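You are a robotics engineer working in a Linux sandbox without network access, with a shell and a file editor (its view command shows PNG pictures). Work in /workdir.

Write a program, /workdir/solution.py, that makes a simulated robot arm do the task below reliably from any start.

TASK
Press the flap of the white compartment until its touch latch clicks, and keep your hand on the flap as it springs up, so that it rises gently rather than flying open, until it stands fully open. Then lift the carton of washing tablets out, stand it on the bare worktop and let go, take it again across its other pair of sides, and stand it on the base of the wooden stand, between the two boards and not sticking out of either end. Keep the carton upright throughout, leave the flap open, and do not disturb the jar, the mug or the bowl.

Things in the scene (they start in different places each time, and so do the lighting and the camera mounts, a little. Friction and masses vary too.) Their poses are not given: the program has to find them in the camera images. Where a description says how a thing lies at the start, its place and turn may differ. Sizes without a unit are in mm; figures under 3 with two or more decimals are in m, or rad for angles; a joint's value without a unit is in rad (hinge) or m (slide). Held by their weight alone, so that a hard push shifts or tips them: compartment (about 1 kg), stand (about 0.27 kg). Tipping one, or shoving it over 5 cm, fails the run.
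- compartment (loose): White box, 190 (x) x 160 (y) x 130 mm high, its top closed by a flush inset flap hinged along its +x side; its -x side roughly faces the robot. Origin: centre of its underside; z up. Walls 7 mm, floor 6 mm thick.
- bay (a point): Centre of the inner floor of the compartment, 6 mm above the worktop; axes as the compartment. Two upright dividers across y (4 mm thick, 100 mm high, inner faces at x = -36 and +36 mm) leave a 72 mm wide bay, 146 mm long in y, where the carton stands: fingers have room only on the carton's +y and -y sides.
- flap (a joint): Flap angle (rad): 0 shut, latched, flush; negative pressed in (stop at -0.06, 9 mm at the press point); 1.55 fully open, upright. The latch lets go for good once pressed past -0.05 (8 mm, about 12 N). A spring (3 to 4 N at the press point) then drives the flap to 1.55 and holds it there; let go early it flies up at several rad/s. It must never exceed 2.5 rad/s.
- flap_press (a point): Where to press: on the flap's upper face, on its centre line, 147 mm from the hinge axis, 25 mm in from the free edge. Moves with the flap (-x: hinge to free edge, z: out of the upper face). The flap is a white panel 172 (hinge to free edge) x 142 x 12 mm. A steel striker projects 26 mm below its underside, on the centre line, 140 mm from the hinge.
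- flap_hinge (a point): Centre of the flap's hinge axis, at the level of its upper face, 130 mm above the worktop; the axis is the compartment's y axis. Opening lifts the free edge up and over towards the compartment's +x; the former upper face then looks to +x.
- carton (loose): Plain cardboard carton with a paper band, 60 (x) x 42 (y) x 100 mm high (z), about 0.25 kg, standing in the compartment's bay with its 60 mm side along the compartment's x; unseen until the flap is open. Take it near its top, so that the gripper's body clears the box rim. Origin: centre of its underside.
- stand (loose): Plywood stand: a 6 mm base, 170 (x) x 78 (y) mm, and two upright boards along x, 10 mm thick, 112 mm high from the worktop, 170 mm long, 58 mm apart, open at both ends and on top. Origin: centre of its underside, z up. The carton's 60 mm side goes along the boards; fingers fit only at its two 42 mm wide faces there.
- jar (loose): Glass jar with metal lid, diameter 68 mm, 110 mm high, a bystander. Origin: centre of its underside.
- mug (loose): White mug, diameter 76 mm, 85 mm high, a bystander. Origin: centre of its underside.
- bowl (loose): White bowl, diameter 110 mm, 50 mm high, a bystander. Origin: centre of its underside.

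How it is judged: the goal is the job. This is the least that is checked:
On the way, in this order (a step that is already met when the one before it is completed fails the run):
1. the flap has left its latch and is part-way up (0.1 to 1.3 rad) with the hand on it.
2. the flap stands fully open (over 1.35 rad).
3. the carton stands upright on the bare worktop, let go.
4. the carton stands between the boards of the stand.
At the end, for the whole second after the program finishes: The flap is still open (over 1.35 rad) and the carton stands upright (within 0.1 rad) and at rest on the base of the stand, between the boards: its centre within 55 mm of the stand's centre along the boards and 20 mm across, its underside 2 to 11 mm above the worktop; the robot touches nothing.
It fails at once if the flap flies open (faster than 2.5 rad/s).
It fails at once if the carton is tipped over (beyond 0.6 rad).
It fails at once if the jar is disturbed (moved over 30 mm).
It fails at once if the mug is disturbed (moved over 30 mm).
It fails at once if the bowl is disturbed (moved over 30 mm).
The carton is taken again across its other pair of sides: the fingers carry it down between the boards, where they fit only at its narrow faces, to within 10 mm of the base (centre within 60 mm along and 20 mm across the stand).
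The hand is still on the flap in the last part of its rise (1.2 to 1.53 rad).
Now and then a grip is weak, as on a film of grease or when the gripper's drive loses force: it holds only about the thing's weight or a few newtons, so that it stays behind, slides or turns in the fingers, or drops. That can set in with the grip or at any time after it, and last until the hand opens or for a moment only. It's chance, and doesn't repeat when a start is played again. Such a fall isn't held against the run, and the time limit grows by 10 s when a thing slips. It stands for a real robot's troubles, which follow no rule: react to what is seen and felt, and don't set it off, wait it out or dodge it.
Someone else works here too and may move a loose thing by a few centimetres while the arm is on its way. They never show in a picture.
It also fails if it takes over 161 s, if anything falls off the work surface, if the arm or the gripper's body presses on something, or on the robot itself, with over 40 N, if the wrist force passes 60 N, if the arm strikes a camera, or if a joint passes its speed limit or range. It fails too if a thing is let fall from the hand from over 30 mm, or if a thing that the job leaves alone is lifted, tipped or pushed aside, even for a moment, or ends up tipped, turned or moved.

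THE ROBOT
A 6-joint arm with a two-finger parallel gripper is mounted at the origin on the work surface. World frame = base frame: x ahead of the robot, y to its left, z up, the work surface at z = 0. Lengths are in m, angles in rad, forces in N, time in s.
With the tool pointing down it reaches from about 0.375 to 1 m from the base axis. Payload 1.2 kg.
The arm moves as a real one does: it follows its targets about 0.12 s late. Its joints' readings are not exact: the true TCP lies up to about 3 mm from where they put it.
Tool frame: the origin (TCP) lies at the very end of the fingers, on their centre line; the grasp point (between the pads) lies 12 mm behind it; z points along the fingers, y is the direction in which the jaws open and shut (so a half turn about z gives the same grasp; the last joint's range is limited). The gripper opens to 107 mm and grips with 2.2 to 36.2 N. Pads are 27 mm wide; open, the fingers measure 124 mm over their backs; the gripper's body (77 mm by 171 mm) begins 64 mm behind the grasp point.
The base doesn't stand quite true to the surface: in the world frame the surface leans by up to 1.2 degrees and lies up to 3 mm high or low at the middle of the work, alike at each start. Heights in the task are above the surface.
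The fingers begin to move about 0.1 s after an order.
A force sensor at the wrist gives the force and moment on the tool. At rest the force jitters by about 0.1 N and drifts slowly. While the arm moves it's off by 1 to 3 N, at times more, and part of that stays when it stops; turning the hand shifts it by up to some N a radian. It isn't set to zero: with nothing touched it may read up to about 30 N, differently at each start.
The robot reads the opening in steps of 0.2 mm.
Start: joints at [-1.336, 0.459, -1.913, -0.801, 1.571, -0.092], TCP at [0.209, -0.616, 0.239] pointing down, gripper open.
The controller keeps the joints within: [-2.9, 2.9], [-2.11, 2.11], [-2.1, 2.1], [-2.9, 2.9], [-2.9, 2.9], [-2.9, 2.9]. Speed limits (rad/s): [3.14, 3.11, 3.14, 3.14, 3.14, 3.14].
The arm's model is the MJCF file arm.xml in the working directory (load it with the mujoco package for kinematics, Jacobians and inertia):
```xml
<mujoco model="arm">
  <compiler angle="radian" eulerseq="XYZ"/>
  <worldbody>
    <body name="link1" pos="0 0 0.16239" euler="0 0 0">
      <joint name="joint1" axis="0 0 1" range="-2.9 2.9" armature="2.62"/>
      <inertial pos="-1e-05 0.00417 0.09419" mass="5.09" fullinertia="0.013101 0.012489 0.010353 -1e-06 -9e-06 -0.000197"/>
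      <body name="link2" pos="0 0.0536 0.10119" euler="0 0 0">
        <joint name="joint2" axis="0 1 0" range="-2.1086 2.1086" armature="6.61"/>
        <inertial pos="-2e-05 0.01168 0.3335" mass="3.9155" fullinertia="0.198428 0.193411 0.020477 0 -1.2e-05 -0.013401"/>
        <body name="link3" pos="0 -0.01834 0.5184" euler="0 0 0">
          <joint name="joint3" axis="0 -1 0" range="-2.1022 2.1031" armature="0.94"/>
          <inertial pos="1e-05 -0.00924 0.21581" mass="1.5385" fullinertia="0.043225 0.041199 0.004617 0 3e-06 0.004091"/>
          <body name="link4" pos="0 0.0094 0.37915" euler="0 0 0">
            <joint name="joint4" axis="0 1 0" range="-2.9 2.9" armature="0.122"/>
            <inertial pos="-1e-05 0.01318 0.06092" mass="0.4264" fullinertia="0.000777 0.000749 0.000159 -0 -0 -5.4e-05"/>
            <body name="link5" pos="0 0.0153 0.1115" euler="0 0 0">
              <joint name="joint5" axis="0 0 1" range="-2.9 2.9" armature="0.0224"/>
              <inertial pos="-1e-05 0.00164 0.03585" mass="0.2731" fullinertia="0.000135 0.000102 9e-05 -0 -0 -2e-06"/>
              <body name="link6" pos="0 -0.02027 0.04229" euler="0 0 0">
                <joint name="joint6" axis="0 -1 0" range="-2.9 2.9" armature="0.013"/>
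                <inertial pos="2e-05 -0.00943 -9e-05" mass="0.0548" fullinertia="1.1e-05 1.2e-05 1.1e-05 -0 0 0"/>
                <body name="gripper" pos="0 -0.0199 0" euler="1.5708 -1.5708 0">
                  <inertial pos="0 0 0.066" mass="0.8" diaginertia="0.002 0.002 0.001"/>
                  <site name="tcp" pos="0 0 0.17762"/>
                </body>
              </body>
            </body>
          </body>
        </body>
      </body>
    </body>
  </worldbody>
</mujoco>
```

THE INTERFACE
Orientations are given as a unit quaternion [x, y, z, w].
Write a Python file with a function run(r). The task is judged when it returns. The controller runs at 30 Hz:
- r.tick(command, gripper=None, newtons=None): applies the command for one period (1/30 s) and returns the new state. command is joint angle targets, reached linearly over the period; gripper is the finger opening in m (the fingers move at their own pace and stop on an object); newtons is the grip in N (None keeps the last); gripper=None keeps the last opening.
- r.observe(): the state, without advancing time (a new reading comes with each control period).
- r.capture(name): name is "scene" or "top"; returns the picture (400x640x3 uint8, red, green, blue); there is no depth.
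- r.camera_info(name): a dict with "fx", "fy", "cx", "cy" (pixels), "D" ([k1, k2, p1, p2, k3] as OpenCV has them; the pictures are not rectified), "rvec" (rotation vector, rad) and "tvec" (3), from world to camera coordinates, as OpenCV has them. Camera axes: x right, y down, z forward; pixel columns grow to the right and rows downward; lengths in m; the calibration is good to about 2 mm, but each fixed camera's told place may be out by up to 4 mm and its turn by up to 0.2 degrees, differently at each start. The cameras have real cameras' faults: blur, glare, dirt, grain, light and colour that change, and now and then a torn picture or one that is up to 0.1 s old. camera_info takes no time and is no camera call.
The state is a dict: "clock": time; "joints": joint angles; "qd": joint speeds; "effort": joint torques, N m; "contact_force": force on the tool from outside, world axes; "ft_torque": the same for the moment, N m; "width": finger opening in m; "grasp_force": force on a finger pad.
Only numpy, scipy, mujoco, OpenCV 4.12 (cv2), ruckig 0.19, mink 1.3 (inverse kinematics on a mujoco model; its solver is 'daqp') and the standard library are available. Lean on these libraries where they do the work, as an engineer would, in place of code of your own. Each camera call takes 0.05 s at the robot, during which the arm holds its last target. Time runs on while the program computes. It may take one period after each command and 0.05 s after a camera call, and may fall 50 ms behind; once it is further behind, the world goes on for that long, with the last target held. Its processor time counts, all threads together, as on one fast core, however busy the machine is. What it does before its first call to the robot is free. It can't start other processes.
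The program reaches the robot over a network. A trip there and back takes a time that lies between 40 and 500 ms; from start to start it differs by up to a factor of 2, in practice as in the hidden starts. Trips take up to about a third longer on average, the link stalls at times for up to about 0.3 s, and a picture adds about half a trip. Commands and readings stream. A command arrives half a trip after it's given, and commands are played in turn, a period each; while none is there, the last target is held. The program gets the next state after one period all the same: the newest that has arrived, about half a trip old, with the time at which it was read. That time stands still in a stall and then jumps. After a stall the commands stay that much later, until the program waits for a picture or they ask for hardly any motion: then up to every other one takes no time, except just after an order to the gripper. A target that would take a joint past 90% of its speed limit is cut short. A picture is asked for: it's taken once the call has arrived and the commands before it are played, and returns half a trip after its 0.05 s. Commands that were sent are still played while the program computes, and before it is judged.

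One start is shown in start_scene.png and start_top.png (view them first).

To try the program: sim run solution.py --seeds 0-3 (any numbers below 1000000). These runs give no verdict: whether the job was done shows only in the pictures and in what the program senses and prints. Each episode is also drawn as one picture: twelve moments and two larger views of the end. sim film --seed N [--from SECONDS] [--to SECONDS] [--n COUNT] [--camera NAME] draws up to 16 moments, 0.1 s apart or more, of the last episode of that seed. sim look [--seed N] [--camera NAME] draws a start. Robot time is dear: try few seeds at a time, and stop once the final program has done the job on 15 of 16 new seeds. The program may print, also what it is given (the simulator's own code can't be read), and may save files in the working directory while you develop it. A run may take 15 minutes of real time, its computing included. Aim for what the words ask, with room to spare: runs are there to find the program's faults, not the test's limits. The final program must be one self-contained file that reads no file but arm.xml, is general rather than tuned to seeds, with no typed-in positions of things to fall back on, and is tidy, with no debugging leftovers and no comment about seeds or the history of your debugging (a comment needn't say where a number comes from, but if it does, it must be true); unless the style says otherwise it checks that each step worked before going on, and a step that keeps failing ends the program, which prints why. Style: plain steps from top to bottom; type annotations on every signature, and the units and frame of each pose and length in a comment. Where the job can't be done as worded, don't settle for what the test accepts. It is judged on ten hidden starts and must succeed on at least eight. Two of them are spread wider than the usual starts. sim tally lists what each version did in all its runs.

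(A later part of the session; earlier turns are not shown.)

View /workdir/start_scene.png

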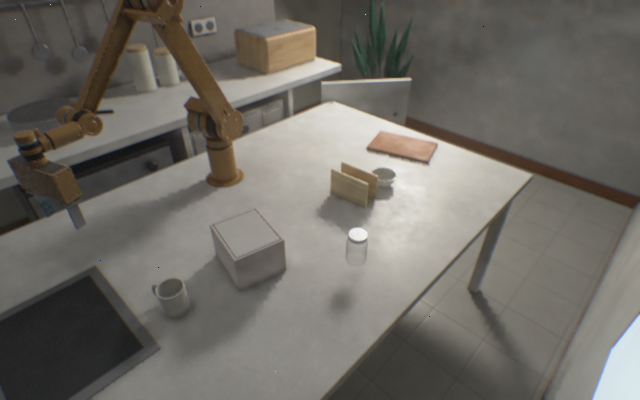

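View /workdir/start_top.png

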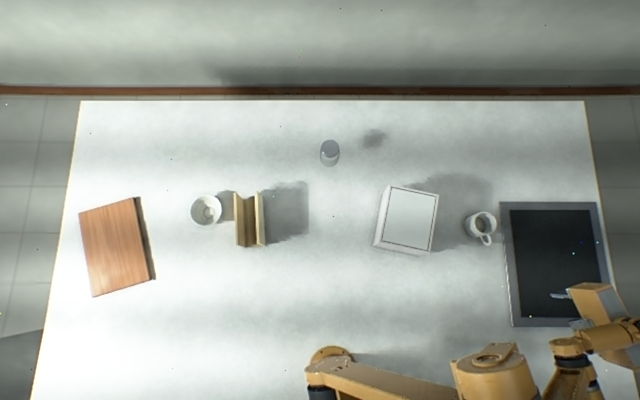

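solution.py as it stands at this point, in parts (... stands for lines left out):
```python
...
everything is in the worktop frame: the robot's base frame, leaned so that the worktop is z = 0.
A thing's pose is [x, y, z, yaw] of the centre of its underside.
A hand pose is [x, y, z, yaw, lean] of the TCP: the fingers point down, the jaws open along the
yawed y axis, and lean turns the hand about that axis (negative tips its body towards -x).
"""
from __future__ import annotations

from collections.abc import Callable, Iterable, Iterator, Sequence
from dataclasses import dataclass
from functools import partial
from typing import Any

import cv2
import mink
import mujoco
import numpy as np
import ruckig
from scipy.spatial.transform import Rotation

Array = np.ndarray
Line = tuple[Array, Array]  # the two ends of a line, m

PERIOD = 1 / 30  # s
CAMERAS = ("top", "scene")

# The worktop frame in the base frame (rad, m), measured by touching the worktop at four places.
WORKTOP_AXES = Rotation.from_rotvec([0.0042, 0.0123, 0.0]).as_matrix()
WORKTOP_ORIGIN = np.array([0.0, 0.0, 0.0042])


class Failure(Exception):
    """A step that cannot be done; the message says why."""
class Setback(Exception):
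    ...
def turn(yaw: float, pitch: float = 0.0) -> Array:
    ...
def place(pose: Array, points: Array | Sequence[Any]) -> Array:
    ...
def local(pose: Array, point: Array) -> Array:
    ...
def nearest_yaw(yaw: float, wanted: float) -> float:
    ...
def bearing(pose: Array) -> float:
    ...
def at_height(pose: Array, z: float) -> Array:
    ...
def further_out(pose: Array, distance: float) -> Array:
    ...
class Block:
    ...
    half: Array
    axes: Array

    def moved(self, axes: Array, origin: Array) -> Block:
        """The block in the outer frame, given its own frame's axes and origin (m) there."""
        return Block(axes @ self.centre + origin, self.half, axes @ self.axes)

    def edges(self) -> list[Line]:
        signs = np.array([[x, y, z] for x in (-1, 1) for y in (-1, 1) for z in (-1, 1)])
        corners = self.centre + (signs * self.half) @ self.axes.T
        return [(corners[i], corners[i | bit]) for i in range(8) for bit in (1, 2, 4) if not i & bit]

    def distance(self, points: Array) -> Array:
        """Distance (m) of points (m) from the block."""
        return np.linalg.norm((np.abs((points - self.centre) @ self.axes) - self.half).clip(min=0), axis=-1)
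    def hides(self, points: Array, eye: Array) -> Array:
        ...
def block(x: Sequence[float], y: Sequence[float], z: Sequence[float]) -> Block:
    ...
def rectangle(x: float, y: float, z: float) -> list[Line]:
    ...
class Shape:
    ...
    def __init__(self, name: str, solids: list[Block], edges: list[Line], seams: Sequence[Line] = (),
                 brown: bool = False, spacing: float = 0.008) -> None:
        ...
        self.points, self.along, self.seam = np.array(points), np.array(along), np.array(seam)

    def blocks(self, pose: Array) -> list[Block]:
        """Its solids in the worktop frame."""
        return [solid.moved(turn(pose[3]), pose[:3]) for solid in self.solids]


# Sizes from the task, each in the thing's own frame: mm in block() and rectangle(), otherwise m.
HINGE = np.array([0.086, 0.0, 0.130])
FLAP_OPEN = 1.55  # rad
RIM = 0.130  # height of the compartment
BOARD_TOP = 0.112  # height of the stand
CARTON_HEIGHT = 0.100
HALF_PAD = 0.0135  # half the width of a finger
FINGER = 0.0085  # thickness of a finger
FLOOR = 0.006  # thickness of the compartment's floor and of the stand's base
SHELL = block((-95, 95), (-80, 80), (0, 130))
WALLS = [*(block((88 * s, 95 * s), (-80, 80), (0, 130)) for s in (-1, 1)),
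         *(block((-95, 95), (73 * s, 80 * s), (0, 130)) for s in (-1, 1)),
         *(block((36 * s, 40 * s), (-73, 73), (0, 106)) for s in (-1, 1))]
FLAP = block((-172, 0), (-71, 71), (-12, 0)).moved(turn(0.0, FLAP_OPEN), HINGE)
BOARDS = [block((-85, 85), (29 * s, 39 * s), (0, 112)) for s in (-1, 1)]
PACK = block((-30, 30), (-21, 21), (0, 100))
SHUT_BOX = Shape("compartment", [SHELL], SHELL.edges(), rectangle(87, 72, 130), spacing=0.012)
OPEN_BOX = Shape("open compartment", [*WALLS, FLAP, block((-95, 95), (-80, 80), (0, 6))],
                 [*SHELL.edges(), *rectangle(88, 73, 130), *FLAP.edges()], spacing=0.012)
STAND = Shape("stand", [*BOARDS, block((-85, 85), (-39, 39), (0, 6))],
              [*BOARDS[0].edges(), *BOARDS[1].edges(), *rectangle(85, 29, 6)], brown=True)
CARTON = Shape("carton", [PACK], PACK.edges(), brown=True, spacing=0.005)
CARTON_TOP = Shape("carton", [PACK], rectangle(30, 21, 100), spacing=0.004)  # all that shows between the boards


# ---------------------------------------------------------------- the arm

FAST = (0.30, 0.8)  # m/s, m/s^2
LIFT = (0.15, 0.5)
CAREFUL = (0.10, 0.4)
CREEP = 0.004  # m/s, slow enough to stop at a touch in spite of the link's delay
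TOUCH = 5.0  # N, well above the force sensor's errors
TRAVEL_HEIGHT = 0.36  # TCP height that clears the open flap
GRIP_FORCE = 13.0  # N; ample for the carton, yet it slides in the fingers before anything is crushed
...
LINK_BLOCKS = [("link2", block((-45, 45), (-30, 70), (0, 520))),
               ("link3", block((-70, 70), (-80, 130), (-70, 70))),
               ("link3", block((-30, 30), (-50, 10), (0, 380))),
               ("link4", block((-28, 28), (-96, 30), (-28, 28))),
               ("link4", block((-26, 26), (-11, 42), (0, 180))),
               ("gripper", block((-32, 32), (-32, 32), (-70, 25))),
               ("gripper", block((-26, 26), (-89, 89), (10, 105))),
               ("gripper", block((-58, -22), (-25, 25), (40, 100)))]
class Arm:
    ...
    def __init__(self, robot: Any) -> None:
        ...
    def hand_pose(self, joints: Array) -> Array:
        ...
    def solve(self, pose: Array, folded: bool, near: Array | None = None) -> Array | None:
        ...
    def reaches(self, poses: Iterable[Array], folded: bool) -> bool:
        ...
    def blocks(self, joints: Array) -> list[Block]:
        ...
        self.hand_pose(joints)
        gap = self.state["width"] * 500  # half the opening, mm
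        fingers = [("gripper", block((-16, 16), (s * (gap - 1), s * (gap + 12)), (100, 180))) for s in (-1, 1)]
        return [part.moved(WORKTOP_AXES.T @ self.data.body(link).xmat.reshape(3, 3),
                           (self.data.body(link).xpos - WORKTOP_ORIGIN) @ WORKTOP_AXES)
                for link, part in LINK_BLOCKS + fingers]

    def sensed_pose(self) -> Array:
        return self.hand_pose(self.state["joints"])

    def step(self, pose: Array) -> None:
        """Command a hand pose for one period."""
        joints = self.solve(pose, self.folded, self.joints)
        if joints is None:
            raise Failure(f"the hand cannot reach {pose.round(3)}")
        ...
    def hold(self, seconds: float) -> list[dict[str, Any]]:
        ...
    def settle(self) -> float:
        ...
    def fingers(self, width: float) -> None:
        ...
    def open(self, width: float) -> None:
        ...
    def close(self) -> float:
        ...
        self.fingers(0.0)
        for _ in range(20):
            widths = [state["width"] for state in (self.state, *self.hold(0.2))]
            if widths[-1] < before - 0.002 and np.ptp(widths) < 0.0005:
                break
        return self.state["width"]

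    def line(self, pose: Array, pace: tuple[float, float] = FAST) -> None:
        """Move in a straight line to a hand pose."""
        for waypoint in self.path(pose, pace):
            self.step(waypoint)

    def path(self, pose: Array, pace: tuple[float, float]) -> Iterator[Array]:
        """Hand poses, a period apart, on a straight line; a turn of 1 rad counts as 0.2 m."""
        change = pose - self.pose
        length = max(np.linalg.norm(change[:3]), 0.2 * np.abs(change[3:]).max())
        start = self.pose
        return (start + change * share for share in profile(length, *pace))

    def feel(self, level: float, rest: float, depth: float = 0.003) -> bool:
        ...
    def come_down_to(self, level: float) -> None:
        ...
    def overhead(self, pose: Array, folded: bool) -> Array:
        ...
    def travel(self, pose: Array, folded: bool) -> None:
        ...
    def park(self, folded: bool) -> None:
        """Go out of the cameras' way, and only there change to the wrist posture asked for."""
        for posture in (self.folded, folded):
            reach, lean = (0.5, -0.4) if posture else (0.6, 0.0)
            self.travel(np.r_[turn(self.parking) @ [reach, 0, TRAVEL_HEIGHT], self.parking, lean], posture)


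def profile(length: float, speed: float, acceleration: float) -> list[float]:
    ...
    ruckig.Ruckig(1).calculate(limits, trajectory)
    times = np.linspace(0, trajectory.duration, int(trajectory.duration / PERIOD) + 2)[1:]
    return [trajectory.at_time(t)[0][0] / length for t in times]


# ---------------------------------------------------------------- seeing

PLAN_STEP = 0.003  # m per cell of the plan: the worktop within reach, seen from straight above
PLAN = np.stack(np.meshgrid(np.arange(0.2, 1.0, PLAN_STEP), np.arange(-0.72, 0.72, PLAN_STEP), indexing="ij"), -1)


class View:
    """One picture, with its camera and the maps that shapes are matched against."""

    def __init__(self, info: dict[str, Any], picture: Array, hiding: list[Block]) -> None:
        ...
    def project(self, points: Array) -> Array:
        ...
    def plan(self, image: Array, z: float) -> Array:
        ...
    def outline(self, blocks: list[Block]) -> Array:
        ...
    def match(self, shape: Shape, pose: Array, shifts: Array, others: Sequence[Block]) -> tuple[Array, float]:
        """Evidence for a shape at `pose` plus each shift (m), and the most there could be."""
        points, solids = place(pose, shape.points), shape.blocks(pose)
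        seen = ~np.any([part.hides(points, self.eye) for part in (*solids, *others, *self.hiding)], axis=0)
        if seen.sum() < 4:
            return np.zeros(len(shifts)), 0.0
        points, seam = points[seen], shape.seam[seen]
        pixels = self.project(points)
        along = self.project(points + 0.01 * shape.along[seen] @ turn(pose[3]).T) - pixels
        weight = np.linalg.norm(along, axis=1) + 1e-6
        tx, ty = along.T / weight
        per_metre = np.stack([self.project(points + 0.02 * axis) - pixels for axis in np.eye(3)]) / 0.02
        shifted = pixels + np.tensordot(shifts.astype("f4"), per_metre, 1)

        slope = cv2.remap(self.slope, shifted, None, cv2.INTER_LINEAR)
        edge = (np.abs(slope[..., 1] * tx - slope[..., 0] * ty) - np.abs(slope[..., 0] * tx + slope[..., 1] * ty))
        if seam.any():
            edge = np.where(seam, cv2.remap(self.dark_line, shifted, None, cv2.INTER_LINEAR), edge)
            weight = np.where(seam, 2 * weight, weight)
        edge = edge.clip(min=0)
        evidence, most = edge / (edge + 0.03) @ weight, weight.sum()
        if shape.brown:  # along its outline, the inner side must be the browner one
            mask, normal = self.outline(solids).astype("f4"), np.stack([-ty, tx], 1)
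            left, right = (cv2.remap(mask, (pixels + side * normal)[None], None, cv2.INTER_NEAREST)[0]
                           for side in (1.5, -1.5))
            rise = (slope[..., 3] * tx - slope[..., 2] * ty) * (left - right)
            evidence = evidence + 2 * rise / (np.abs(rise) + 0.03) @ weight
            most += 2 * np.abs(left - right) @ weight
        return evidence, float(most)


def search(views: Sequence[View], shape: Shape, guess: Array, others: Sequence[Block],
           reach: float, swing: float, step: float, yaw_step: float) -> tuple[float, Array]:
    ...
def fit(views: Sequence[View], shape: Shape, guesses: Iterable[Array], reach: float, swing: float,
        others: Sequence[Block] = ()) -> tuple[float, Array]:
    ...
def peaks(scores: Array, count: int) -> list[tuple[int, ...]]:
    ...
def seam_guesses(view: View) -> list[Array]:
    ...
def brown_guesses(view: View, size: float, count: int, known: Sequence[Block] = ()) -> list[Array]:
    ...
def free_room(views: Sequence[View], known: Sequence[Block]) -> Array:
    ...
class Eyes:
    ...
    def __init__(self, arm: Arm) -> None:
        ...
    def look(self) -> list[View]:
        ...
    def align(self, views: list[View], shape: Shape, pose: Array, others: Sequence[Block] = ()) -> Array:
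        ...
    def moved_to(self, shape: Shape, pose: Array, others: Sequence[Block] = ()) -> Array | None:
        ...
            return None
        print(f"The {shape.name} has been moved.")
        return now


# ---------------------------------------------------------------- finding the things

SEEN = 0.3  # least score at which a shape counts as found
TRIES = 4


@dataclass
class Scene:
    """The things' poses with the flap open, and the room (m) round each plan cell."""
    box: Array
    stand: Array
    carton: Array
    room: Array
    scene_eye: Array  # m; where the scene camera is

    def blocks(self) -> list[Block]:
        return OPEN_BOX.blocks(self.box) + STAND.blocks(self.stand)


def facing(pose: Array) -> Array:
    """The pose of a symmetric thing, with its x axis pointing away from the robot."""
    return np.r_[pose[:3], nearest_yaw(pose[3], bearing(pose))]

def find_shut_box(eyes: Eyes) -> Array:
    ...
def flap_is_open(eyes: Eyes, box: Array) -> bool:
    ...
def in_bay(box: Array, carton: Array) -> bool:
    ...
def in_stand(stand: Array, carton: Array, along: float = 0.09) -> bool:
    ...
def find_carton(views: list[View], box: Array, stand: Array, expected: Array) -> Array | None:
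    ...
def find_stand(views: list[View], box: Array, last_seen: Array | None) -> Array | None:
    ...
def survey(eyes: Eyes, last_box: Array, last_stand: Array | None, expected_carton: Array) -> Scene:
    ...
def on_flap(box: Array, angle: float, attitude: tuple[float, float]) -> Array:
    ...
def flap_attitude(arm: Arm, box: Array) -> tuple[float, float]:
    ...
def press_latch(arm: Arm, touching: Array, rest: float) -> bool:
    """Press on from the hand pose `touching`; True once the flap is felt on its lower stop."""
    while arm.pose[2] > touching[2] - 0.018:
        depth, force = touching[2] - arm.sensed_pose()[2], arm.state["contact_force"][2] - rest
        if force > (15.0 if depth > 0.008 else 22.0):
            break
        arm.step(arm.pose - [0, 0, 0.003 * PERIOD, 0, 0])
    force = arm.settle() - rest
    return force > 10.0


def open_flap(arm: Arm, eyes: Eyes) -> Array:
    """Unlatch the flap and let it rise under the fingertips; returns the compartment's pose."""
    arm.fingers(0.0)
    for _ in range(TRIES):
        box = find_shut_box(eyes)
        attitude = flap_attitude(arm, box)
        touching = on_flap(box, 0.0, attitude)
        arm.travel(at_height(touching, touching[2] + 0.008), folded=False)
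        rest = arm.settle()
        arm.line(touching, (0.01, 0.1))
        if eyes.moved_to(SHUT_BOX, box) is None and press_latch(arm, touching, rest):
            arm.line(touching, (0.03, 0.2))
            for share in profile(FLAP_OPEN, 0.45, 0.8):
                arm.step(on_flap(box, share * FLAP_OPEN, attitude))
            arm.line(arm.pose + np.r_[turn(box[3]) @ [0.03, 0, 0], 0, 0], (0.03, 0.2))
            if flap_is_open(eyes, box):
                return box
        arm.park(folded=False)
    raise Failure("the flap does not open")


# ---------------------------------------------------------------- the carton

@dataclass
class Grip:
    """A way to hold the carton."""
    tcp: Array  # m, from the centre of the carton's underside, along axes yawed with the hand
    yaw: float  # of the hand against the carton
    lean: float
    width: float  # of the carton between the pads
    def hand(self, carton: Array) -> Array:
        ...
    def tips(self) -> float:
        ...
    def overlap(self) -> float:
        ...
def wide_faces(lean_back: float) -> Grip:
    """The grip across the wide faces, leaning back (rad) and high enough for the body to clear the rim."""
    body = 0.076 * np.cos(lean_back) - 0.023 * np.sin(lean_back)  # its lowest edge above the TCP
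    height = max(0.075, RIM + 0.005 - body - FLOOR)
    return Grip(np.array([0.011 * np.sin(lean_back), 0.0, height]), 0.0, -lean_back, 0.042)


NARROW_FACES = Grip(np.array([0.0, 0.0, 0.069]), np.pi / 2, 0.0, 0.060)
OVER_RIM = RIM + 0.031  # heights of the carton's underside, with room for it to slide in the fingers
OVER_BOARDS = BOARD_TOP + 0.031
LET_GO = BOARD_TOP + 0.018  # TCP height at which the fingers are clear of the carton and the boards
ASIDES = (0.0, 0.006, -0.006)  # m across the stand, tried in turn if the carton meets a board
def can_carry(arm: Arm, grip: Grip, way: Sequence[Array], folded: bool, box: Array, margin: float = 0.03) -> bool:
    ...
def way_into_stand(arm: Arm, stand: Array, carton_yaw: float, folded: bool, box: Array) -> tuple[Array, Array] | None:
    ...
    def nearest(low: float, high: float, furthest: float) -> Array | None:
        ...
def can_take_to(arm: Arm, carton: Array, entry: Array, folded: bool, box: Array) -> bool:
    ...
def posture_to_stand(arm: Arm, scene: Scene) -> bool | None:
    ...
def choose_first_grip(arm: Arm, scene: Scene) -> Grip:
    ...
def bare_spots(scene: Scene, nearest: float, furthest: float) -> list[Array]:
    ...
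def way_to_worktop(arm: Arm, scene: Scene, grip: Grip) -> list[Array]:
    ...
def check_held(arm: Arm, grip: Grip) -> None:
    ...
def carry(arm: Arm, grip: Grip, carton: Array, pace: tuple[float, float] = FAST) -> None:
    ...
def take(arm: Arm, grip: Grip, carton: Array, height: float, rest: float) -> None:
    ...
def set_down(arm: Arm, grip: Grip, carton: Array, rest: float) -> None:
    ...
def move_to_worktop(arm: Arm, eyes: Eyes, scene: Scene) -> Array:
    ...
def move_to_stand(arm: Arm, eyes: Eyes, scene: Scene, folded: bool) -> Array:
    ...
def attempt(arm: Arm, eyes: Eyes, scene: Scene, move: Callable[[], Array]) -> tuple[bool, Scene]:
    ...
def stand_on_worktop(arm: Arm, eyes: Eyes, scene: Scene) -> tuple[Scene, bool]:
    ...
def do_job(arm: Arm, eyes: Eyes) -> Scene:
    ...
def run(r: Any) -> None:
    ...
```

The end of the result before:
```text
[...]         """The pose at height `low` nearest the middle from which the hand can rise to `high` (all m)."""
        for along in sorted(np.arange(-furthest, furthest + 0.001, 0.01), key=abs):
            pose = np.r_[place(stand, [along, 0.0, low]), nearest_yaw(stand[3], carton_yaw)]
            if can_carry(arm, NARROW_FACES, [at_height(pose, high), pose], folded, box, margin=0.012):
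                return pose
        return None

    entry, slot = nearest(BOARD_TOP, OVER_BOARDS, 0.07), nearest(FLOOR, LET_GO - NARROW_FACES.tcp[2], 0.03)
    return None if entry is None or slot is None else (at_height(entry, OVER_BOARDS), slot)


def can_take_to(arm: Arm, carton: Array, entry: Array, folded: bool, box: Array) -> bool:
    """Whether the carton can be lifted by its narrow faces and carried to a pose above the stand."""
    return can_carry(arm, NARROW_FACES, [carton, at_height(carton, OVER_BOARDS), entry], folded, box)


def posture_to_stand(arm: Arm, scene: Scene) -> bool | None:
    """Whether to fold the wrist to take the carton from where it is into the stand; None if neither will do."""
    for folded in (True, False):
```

```bash
cd /workdir; python - <<'E'
s=open('part1.py').read()
a=s.index("    def line(");b=s.index("    def feel(")
s=s[:a]+'''    def line(self, pose: Array, pace: tuple[float, float] = FAST) -> None:
        """Move in a straight line to a hand pose; for the pace, a turn of 1 rad counts as 0.2 m."""
        start, change = self.pose, pose - self.pose
        for share in profile(max(np.linalg.norm(change[:3]), 0.2 * np.abs(change[3:]).max()), *pace):
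            self.step(start + change * share)

'''+s[b:]
s=s.replace("Iterable, Iterator, ","Iterable, ").replace("# Sizes from the task,","# Sizes that follow from the task,")
s=s.replace("edge = (np.abs(slope[..., 1] * tx - slope[..., 0] * ty) - np.abs(slope[..., 0] * tx + slope[..., 1] * ty))","edge = np.abs(slope[..., 1] * tx - slope[..., 0] * ty) - np.abs(slope[..., 0] * tx + slope[..., 1] * ty)")
s=s.replace("PLAN_STEP = 0.003","SEEN = 0.3  # least score at which a shape counts as found\nPLAN_STEP = 0.003")
s=s.replace('CAMERAS = ("top", "scene")\n','CAMERAS = ("top", "scene")\nTRIES = 4  # at one step, before giving up\n')
s=s.replace("FAST = (0.30, 0.8)  # m/s, m/s^2","FAST = (0.30, 0.8)  # paces of the TCP: m/s, m/s^2")
s=s.replace("    def sensed_pose(self) -> Array:\n",'    def sensed_pose(self) -> Array:\n        """The hand pose at the newest reading."""\n')
s=s.replace("    def edges(self) -> list[Line]:\n",'    def edges(self) -> list[Line]:\n        """Its twelve edges (m)."""\n')
s=s.replace("reach, lean = (0.5, -0.4) if posture else (0.6, 0.0)","reach, lean = (0.5, -0.4) if posture else (0.6, 0.0)  # m from the base, rad")
open('part1.py','w').write(s)
s=open('part2.py').read()
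s=s.replace("SEEN = 0.3  # least score at which a shape counts as found\nTRIES = 4\n\n\n","")
s=s.replace('''    """Press on from the hand pose `touching`; True once the flap is felt on its lower stop."""''','''    """Press on from the hand pose `touching`; True once the flap is felt on its lower stop.

    `rest` is the upward force (N) read with nothing touched.
    """''')
s=s.replace("# its lowest edge above the TCP","# m from the TCP up to its lowest edge")
s=s.replace("    width: float  # of the carton between the pads","    width: float  # m, of the carton between the pads").replace("yaw: float  # of the hand against the carton\n    lean: float","yaw: float  # rad, of the hand against the carton\n    lean: float  # rad")
s=s.replace("    def blocks(self) -> list[Block]:\n        return OPEN","    def blocks(self) -> list[Block]:\n        \"\"\"The solids of the compartment and the stand.\"\"\"\n        return OPEN")
open('part2.py','w').write(s)
E
cat part1.py part2.py | grep -v '#DBG' > solution.py; python -c "import solution"; time sim run solution.py --seeds 100-107 | cut -c1-220
```

```text
seed 100: ran (103.55 s, 2.98 s of it while the program computed)
  peaks (forces smoothed over 0.04 s; joint_speed as a share of its limit): {'wrist_N': 26.47, 'joint_speed': 0.63}
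  printed:
    Done: the carton stands -4 mm along and -2 mm across from the stand's middle.
seed 101: ran (99.31 s, 2.77 s of it while the program computed)
  peaks (forces smoothed over 0.04 s; joint_speed as a share of its limit): {'wrist_N': 26.86, 'joint_speed': 0.63}
  printed:
    Done: the carton stands 1 mm along and -0 mm across from the stand's middle.
seed 102: ran (94.47 s, 2.42 s of it while the program computed)
  peaks (forces smoothed over 0.04 s; joint_speed as a share of its limit): {'wrist_N': 25.28, 'joint_speed': 0.63}; upsets: ['stand was moved 26 mm at 50.6 s']
  printed:
    Done: the carton stands 1 mm along and -4 mm across from the stand's middle.
seed 103: ran (90.93 s, 2.81 s of it while the program computed)
  peaks (forces smoothed over 0.04 s; joint_speed as a share of its limit): {'wrist_N': 24.6, 'joint_speed': 0.63}; upsets: ['stand was moved 18 mm at 46.8 s']
  printed:
    Done: the carton stands -1 mm along and -0 mm across from the stand's middle.
seed 104: ran (92.82 s, 3.25 s of it while the program computed)
  peaks (forces smoothed over 0.04 s; joint_speed as a share of its limit): {'wrist_N': 22.97, 'joint_speed': 0.63}
  printed:
    Done: the carton stands -1 mm along and -4 mm across from the stand's middle.
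seed 105: ran (98.08 s, 2.41 s of it while the program computed)
  peaks (forces smoothed over 0.04 s; joint_speed as a share of its limit): {'wrist_N': 29.76, 'joint_speed': 0.63}; upsets: ['stand was moved 29 mm at 54.6 s']
  printed:
    Done: the carton stands 1 mm along and -4 mm across from the stand's middle.
seed 106: ran (117.82 s, 3.57 s of it while the program computed)
  peaks (forces smoothed over 0.04 s; joint_speed as a share of its limit): {'wrist_N': 26.59, 'joint_speed': 0.63}
  printed:
    The fingers have no firm hold.
    Looking again: the carton slipped from the fingers.
    Done: the carton stands 1 mm along and 1 mm across from the stand's middle.
seed 107: ran (90.3 s, 2.48 s of it while the program computed)
  peaks (forces smoothed over 0.04 s; joint_speed as a share of its limit): {'wrist_N': 23.73, 'joint_speed': 0.63}
  printed:
    Done: the carton stands -0 mm along and -5 mm across from the stand's middle.
seed 100 drawn, picture: /workdir/pics/film_54_100.png
seed 101 drawn, picture: /workdir/pics/film_54_101.png
seed 102 drawn, picture: /workdir/pics/film_54_102.png
seed 103 drawn, picture: /workdir/pics/film_54_103.png
seed 104 drawn, picture: /workdir/pics/film_54_104.png
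seed 105 drawn, picture: /workdir/pics/film_54_105.png
seed 106 drawn, picture: /workdir/pics/film_54_106.png
seed 107 drawn, picture: /workdir/pics/film_54_107.png
8 run

real	5m51.249s
user	0m0.056s
sys	0m0.035s
```

```bash
cd /workdir; time sim run solution.py --seeds 108-115 | cut -c1-220; python - <<'E'
import glob,cv2,numpy as np
o=[]
for s in range(100,116):
    im=cv2.imread(sorted(glob.glob(f'pics/film_*_{s}.png'))[-1]);a=np.hstack([im[800:1000,110:510],im[800:1000,780:1080]]).copy();cv2.putText(a,str(s),(3,16),0,.6,(0,255,255),2);o.append(a)
cv2.imwrite('z.png',np.vstack([np.hstack(o[i:i+2]) for i in range(0,16,2)]))
E
```

View /workdir/z.png

```text
seed 108: ran (114.77 s, 3.38 s of it while the program computed)
  peaks (forces smoothed over 0.04 s; joint_speed as a share of its limit): {'wrist_N': 25.31, 'joint_speed': 0.63}; upsets: ['stand was moved 27 mm at 70.4 s']
  printed:
    Looking again: the carton slipped from the fingers.
    Done: the carton stands -1 mm along and -5 mm across from the stand's middle.
seed 109: ran (92.04 s, 2.95 s of it while the program computed)
  peaks (forces smoothed over 0.04 s; joint_speed as a share of its limit): {'wrist_N': 25.86, 'joint_speed': 0.63}
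  printed:
    Done: the carton stands -1 mm along and 1 mm across from the stand's middle.
seed 110: ran (98.07 s, 2.73 s of it while the program computed)
  peaks (forces smoothed over 0.04 s; joint_speed as a share of its limit): {'wrist_N': 26.77, 'joint_speed': 0.63}
  printed:
    Done: the carton stands -5 mm along and 2 mm across from the stand's middle.
seed 111: ran (97.06 s, 3.29 s of it while the program computed)
  peaks (forces smoothed over 0.04 s; joint_speed as a share of its limit): {'wrist_N': 22.84, 'joint_speed': 0.63}
  printed:
    Done: the carton stands -4 mm along and -2 mm across from the stand's middle.
seed 112: ran (100.07 s, 2.74 s of it while the program computed)
  peaks (forces smoothed over 0.04 s; joint_speed as a share of its limit): {'wrist_N': 25.24, 'joint_speed': 0.63}
  printed:
    Done: the carton stands 2 mm along and 2 mm across from the stand's middle.
seed 113: ran (91.27 s, 2.65 s of it while the program computed)
  peaks (forces smoothed over 0.04 s; joint_speed as a share of its limit): {'wrist_N': 27.1, 'joint_speed': 0.63}
  printed:
    Done: the carton stands 2 mm along and -4 mm across from the stand's middle.
seed 114: ran (99.52 s, 2.67 s of it while the program computed)
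  peaks (forces smoothed over 0.04 s; joint_speed as a share of its limit): {'wrist_N': 24.98, 'joint_speed': 0.63}
  printed:
    Done: the carton stands -1 mm along and -2 mm across from the stand's middle.
seed 115: ran (96.87 s, 2.52 s of it while the program computed)
  peaks (forces smoothed over 0.04 s; joint_speed as a share of its limit): {'wrist_N': 28.9, 'joint_speed': 0.63}
  printed:
    Done: the carton stands 3 mm along and -5 mm across from the stand's middle.
seed 108 drawn, picture: /workdir/pics/film_62_108.png
seed 109 drawn, picture: /workdir/pics/film_62_109.png
seed 110 drawn, picture: /workdir/pics/film_62_110.png
seed 111 drawn, picture: /workdir/pics/film_62_111.png
seed 112 drawn, picture: /workdir/pics/film_62_112.png
seed 113 drawn, picture: /workdir/pics/film_62_113.png
seed 114 drawn, picture: /workdir/pics/film_62_114.png
seed 115 drawn, picture: /workdir/pics/film_62_115.png
8 run

real	4m31.751s
user	0m0.064s
sys	0m0.018s
```

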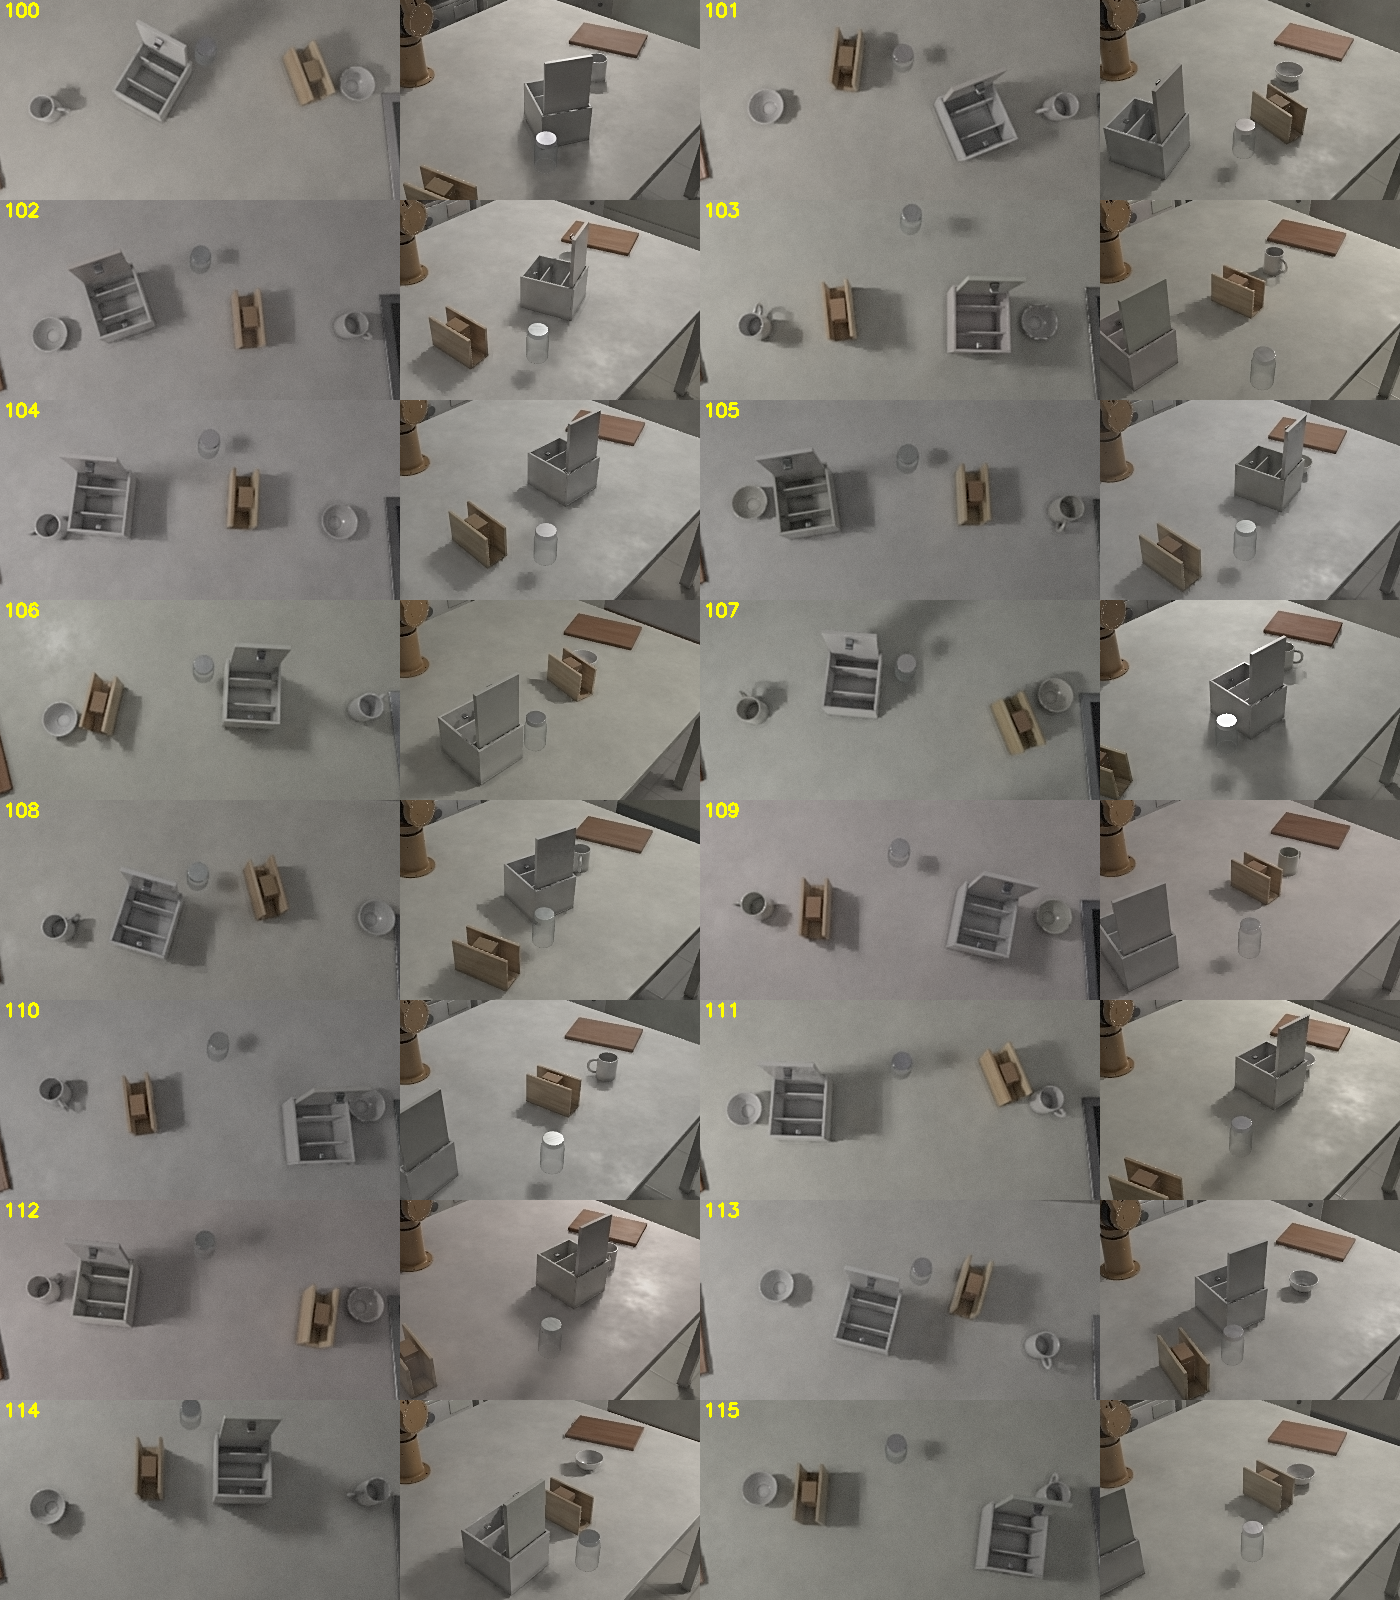

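```bash
cd /workdir; sim film --seed 108 --from 16.5 --to 22.5 --n 8 --camera scene; sim film --seed 108 --from 44 --to 49 --n 8 --camera scene; sim film --seed 106 --from 40 --to 100 --n 16 --camera scene; sim tally | tail -25; ls -t pics | head -3; python - <<'E'
import ast
t=ast.parse(open('solution.py').read())
print([f.name for f in ast.walk(t) if isinstance(f,ast.FunctionDef) and (f.returns is None or any(a.annotation is None and a.arg!='self' for a in f.args.args))])
E
grep -n -i 'seed\|DBG' solution.py
python - <<'E'
import cv2,glob,os,numpy as np
f=sorted(glob.glob('/workdir/pics/part*'),key=os.path.getmtime)[-3:];print(f)
cv2.imwrite('/workdir/z.png',np.vstack([cv2.resize(i,(1200,i.shape[0]*1200//i.shape[1])) for i in map(cv2.imread,f)]))
E
```

View /workdir/z.png

```text
picture: /workdir/pics/part_1_108.png
picture: /workdir/pics/part_2_108.png
picture: /workdir/pics/part_3_106.png
version 1, grab.py: 8 runs, on seeds 0-7; peak wrist force 0 N, highest fall 0 mm, largest shift of a thing to be left alone 0 mm
version 2, probe.py: 2 runs, on seeds 0-1; peak wrist force 50 N, highest fall 0 mm, largest shift of a thing to be left alone 0 mm
version 3, dev.py: 3 runs, on seeds 0-2; peak wrist force 3 N, highest fall 0 mm, largest shift of a thing to be left alone 0 mm
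version 4, dev.py: 1 runs, on seeds 0; peak wrist force 1 N, highest fall 0 mm, largest shift of a thing to be left alone 0 mm
version 5, dev.py: 3 runs, on seeds 0-2; peak wrist force 25 N, highest fall 0 mm, largest shift of a thing to be left alone 0 mm
version 6, dev.py: 3 runs, on seeds 0-2; peak wrist force 28 N, highest fall 0 mm, largest shift of a thing to be left alone 0 mm
version 7, dev.py: 8 runs, on seeds 2-9; peak wrist force 30 N, highest fall 0 mm, largest shift of a thing to be left alone 0 mm
version 8, dev.py: 8 runs, on seeds 4,10-16; peak wrist force 30 N, highest fall 0 mm, largest shift of a thing to be left alone 0 mm
version 9, dev.py: 8 runs, on seeds 4,11,15,17-21; peak wrist force 28 N, highest fall 0 mm, largest shift of a thing to be left alone 0 mm
version 10, dev.py: 2 runs, on seeds 5,20; peak wrist force 28 N, highest fall 0 mm, largest shift of a thing to be left alone 0 mm
version 11, solution.py as it stands: 16 runs, on seeds 100-115; peak wrist force 30 N, highest fall 0 mm, largest shift of a thing to be left alone 0 mm
part_3_106.png
part_2_108.png
part_1_108.png
[]
['/workdir/pics/part_1_108.png', '/workdir/pics/part_2_108.png', '/workdir/pics/part_3_106.png']
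```

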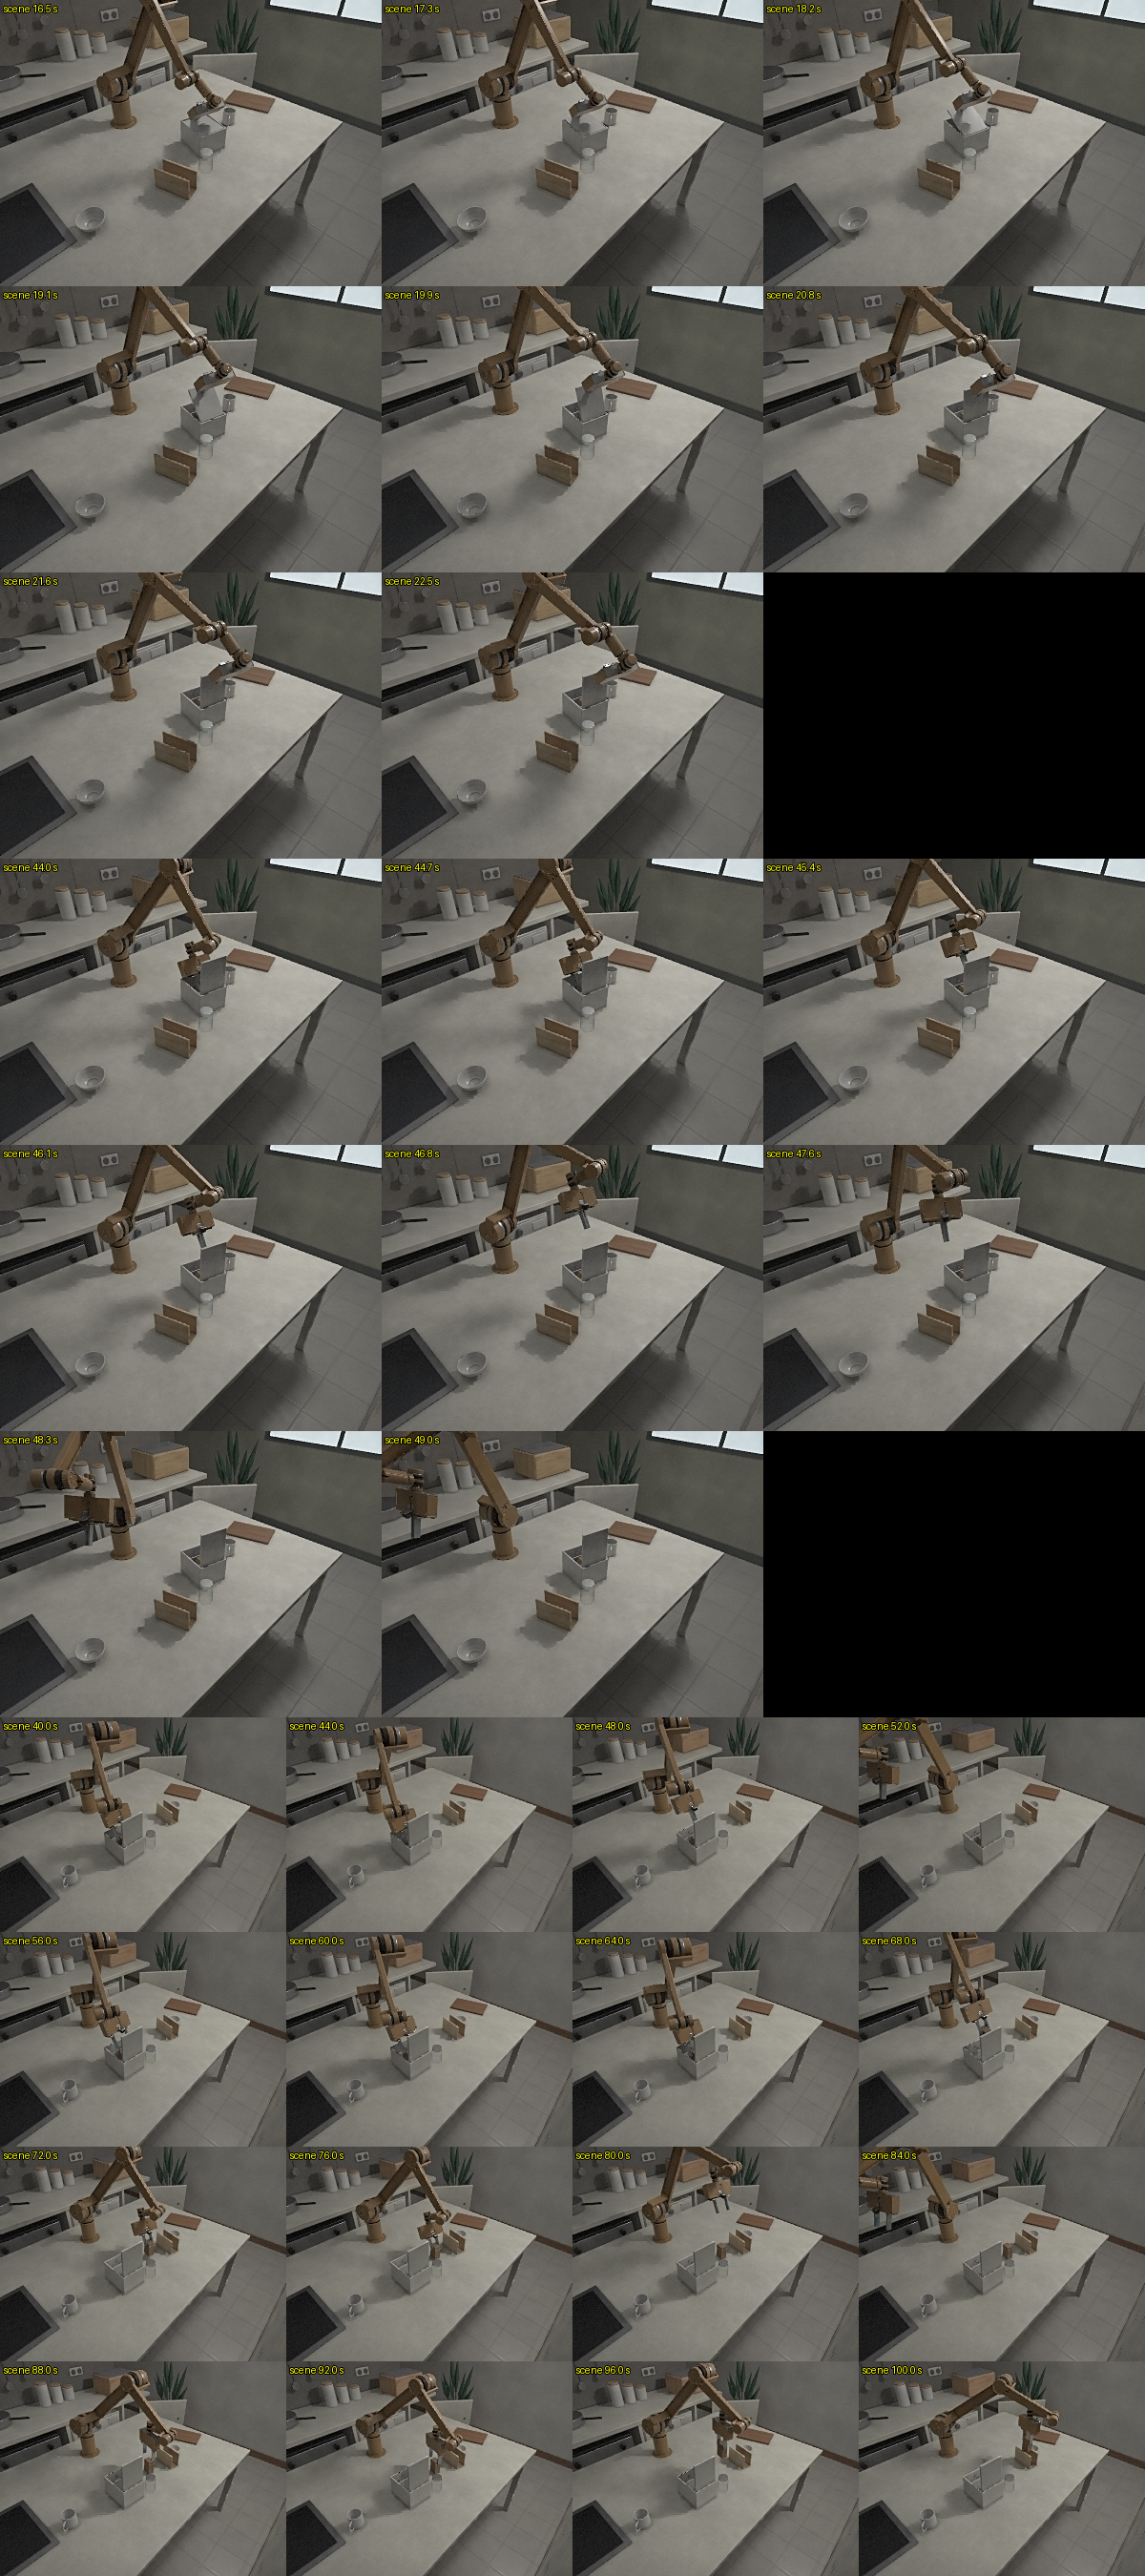

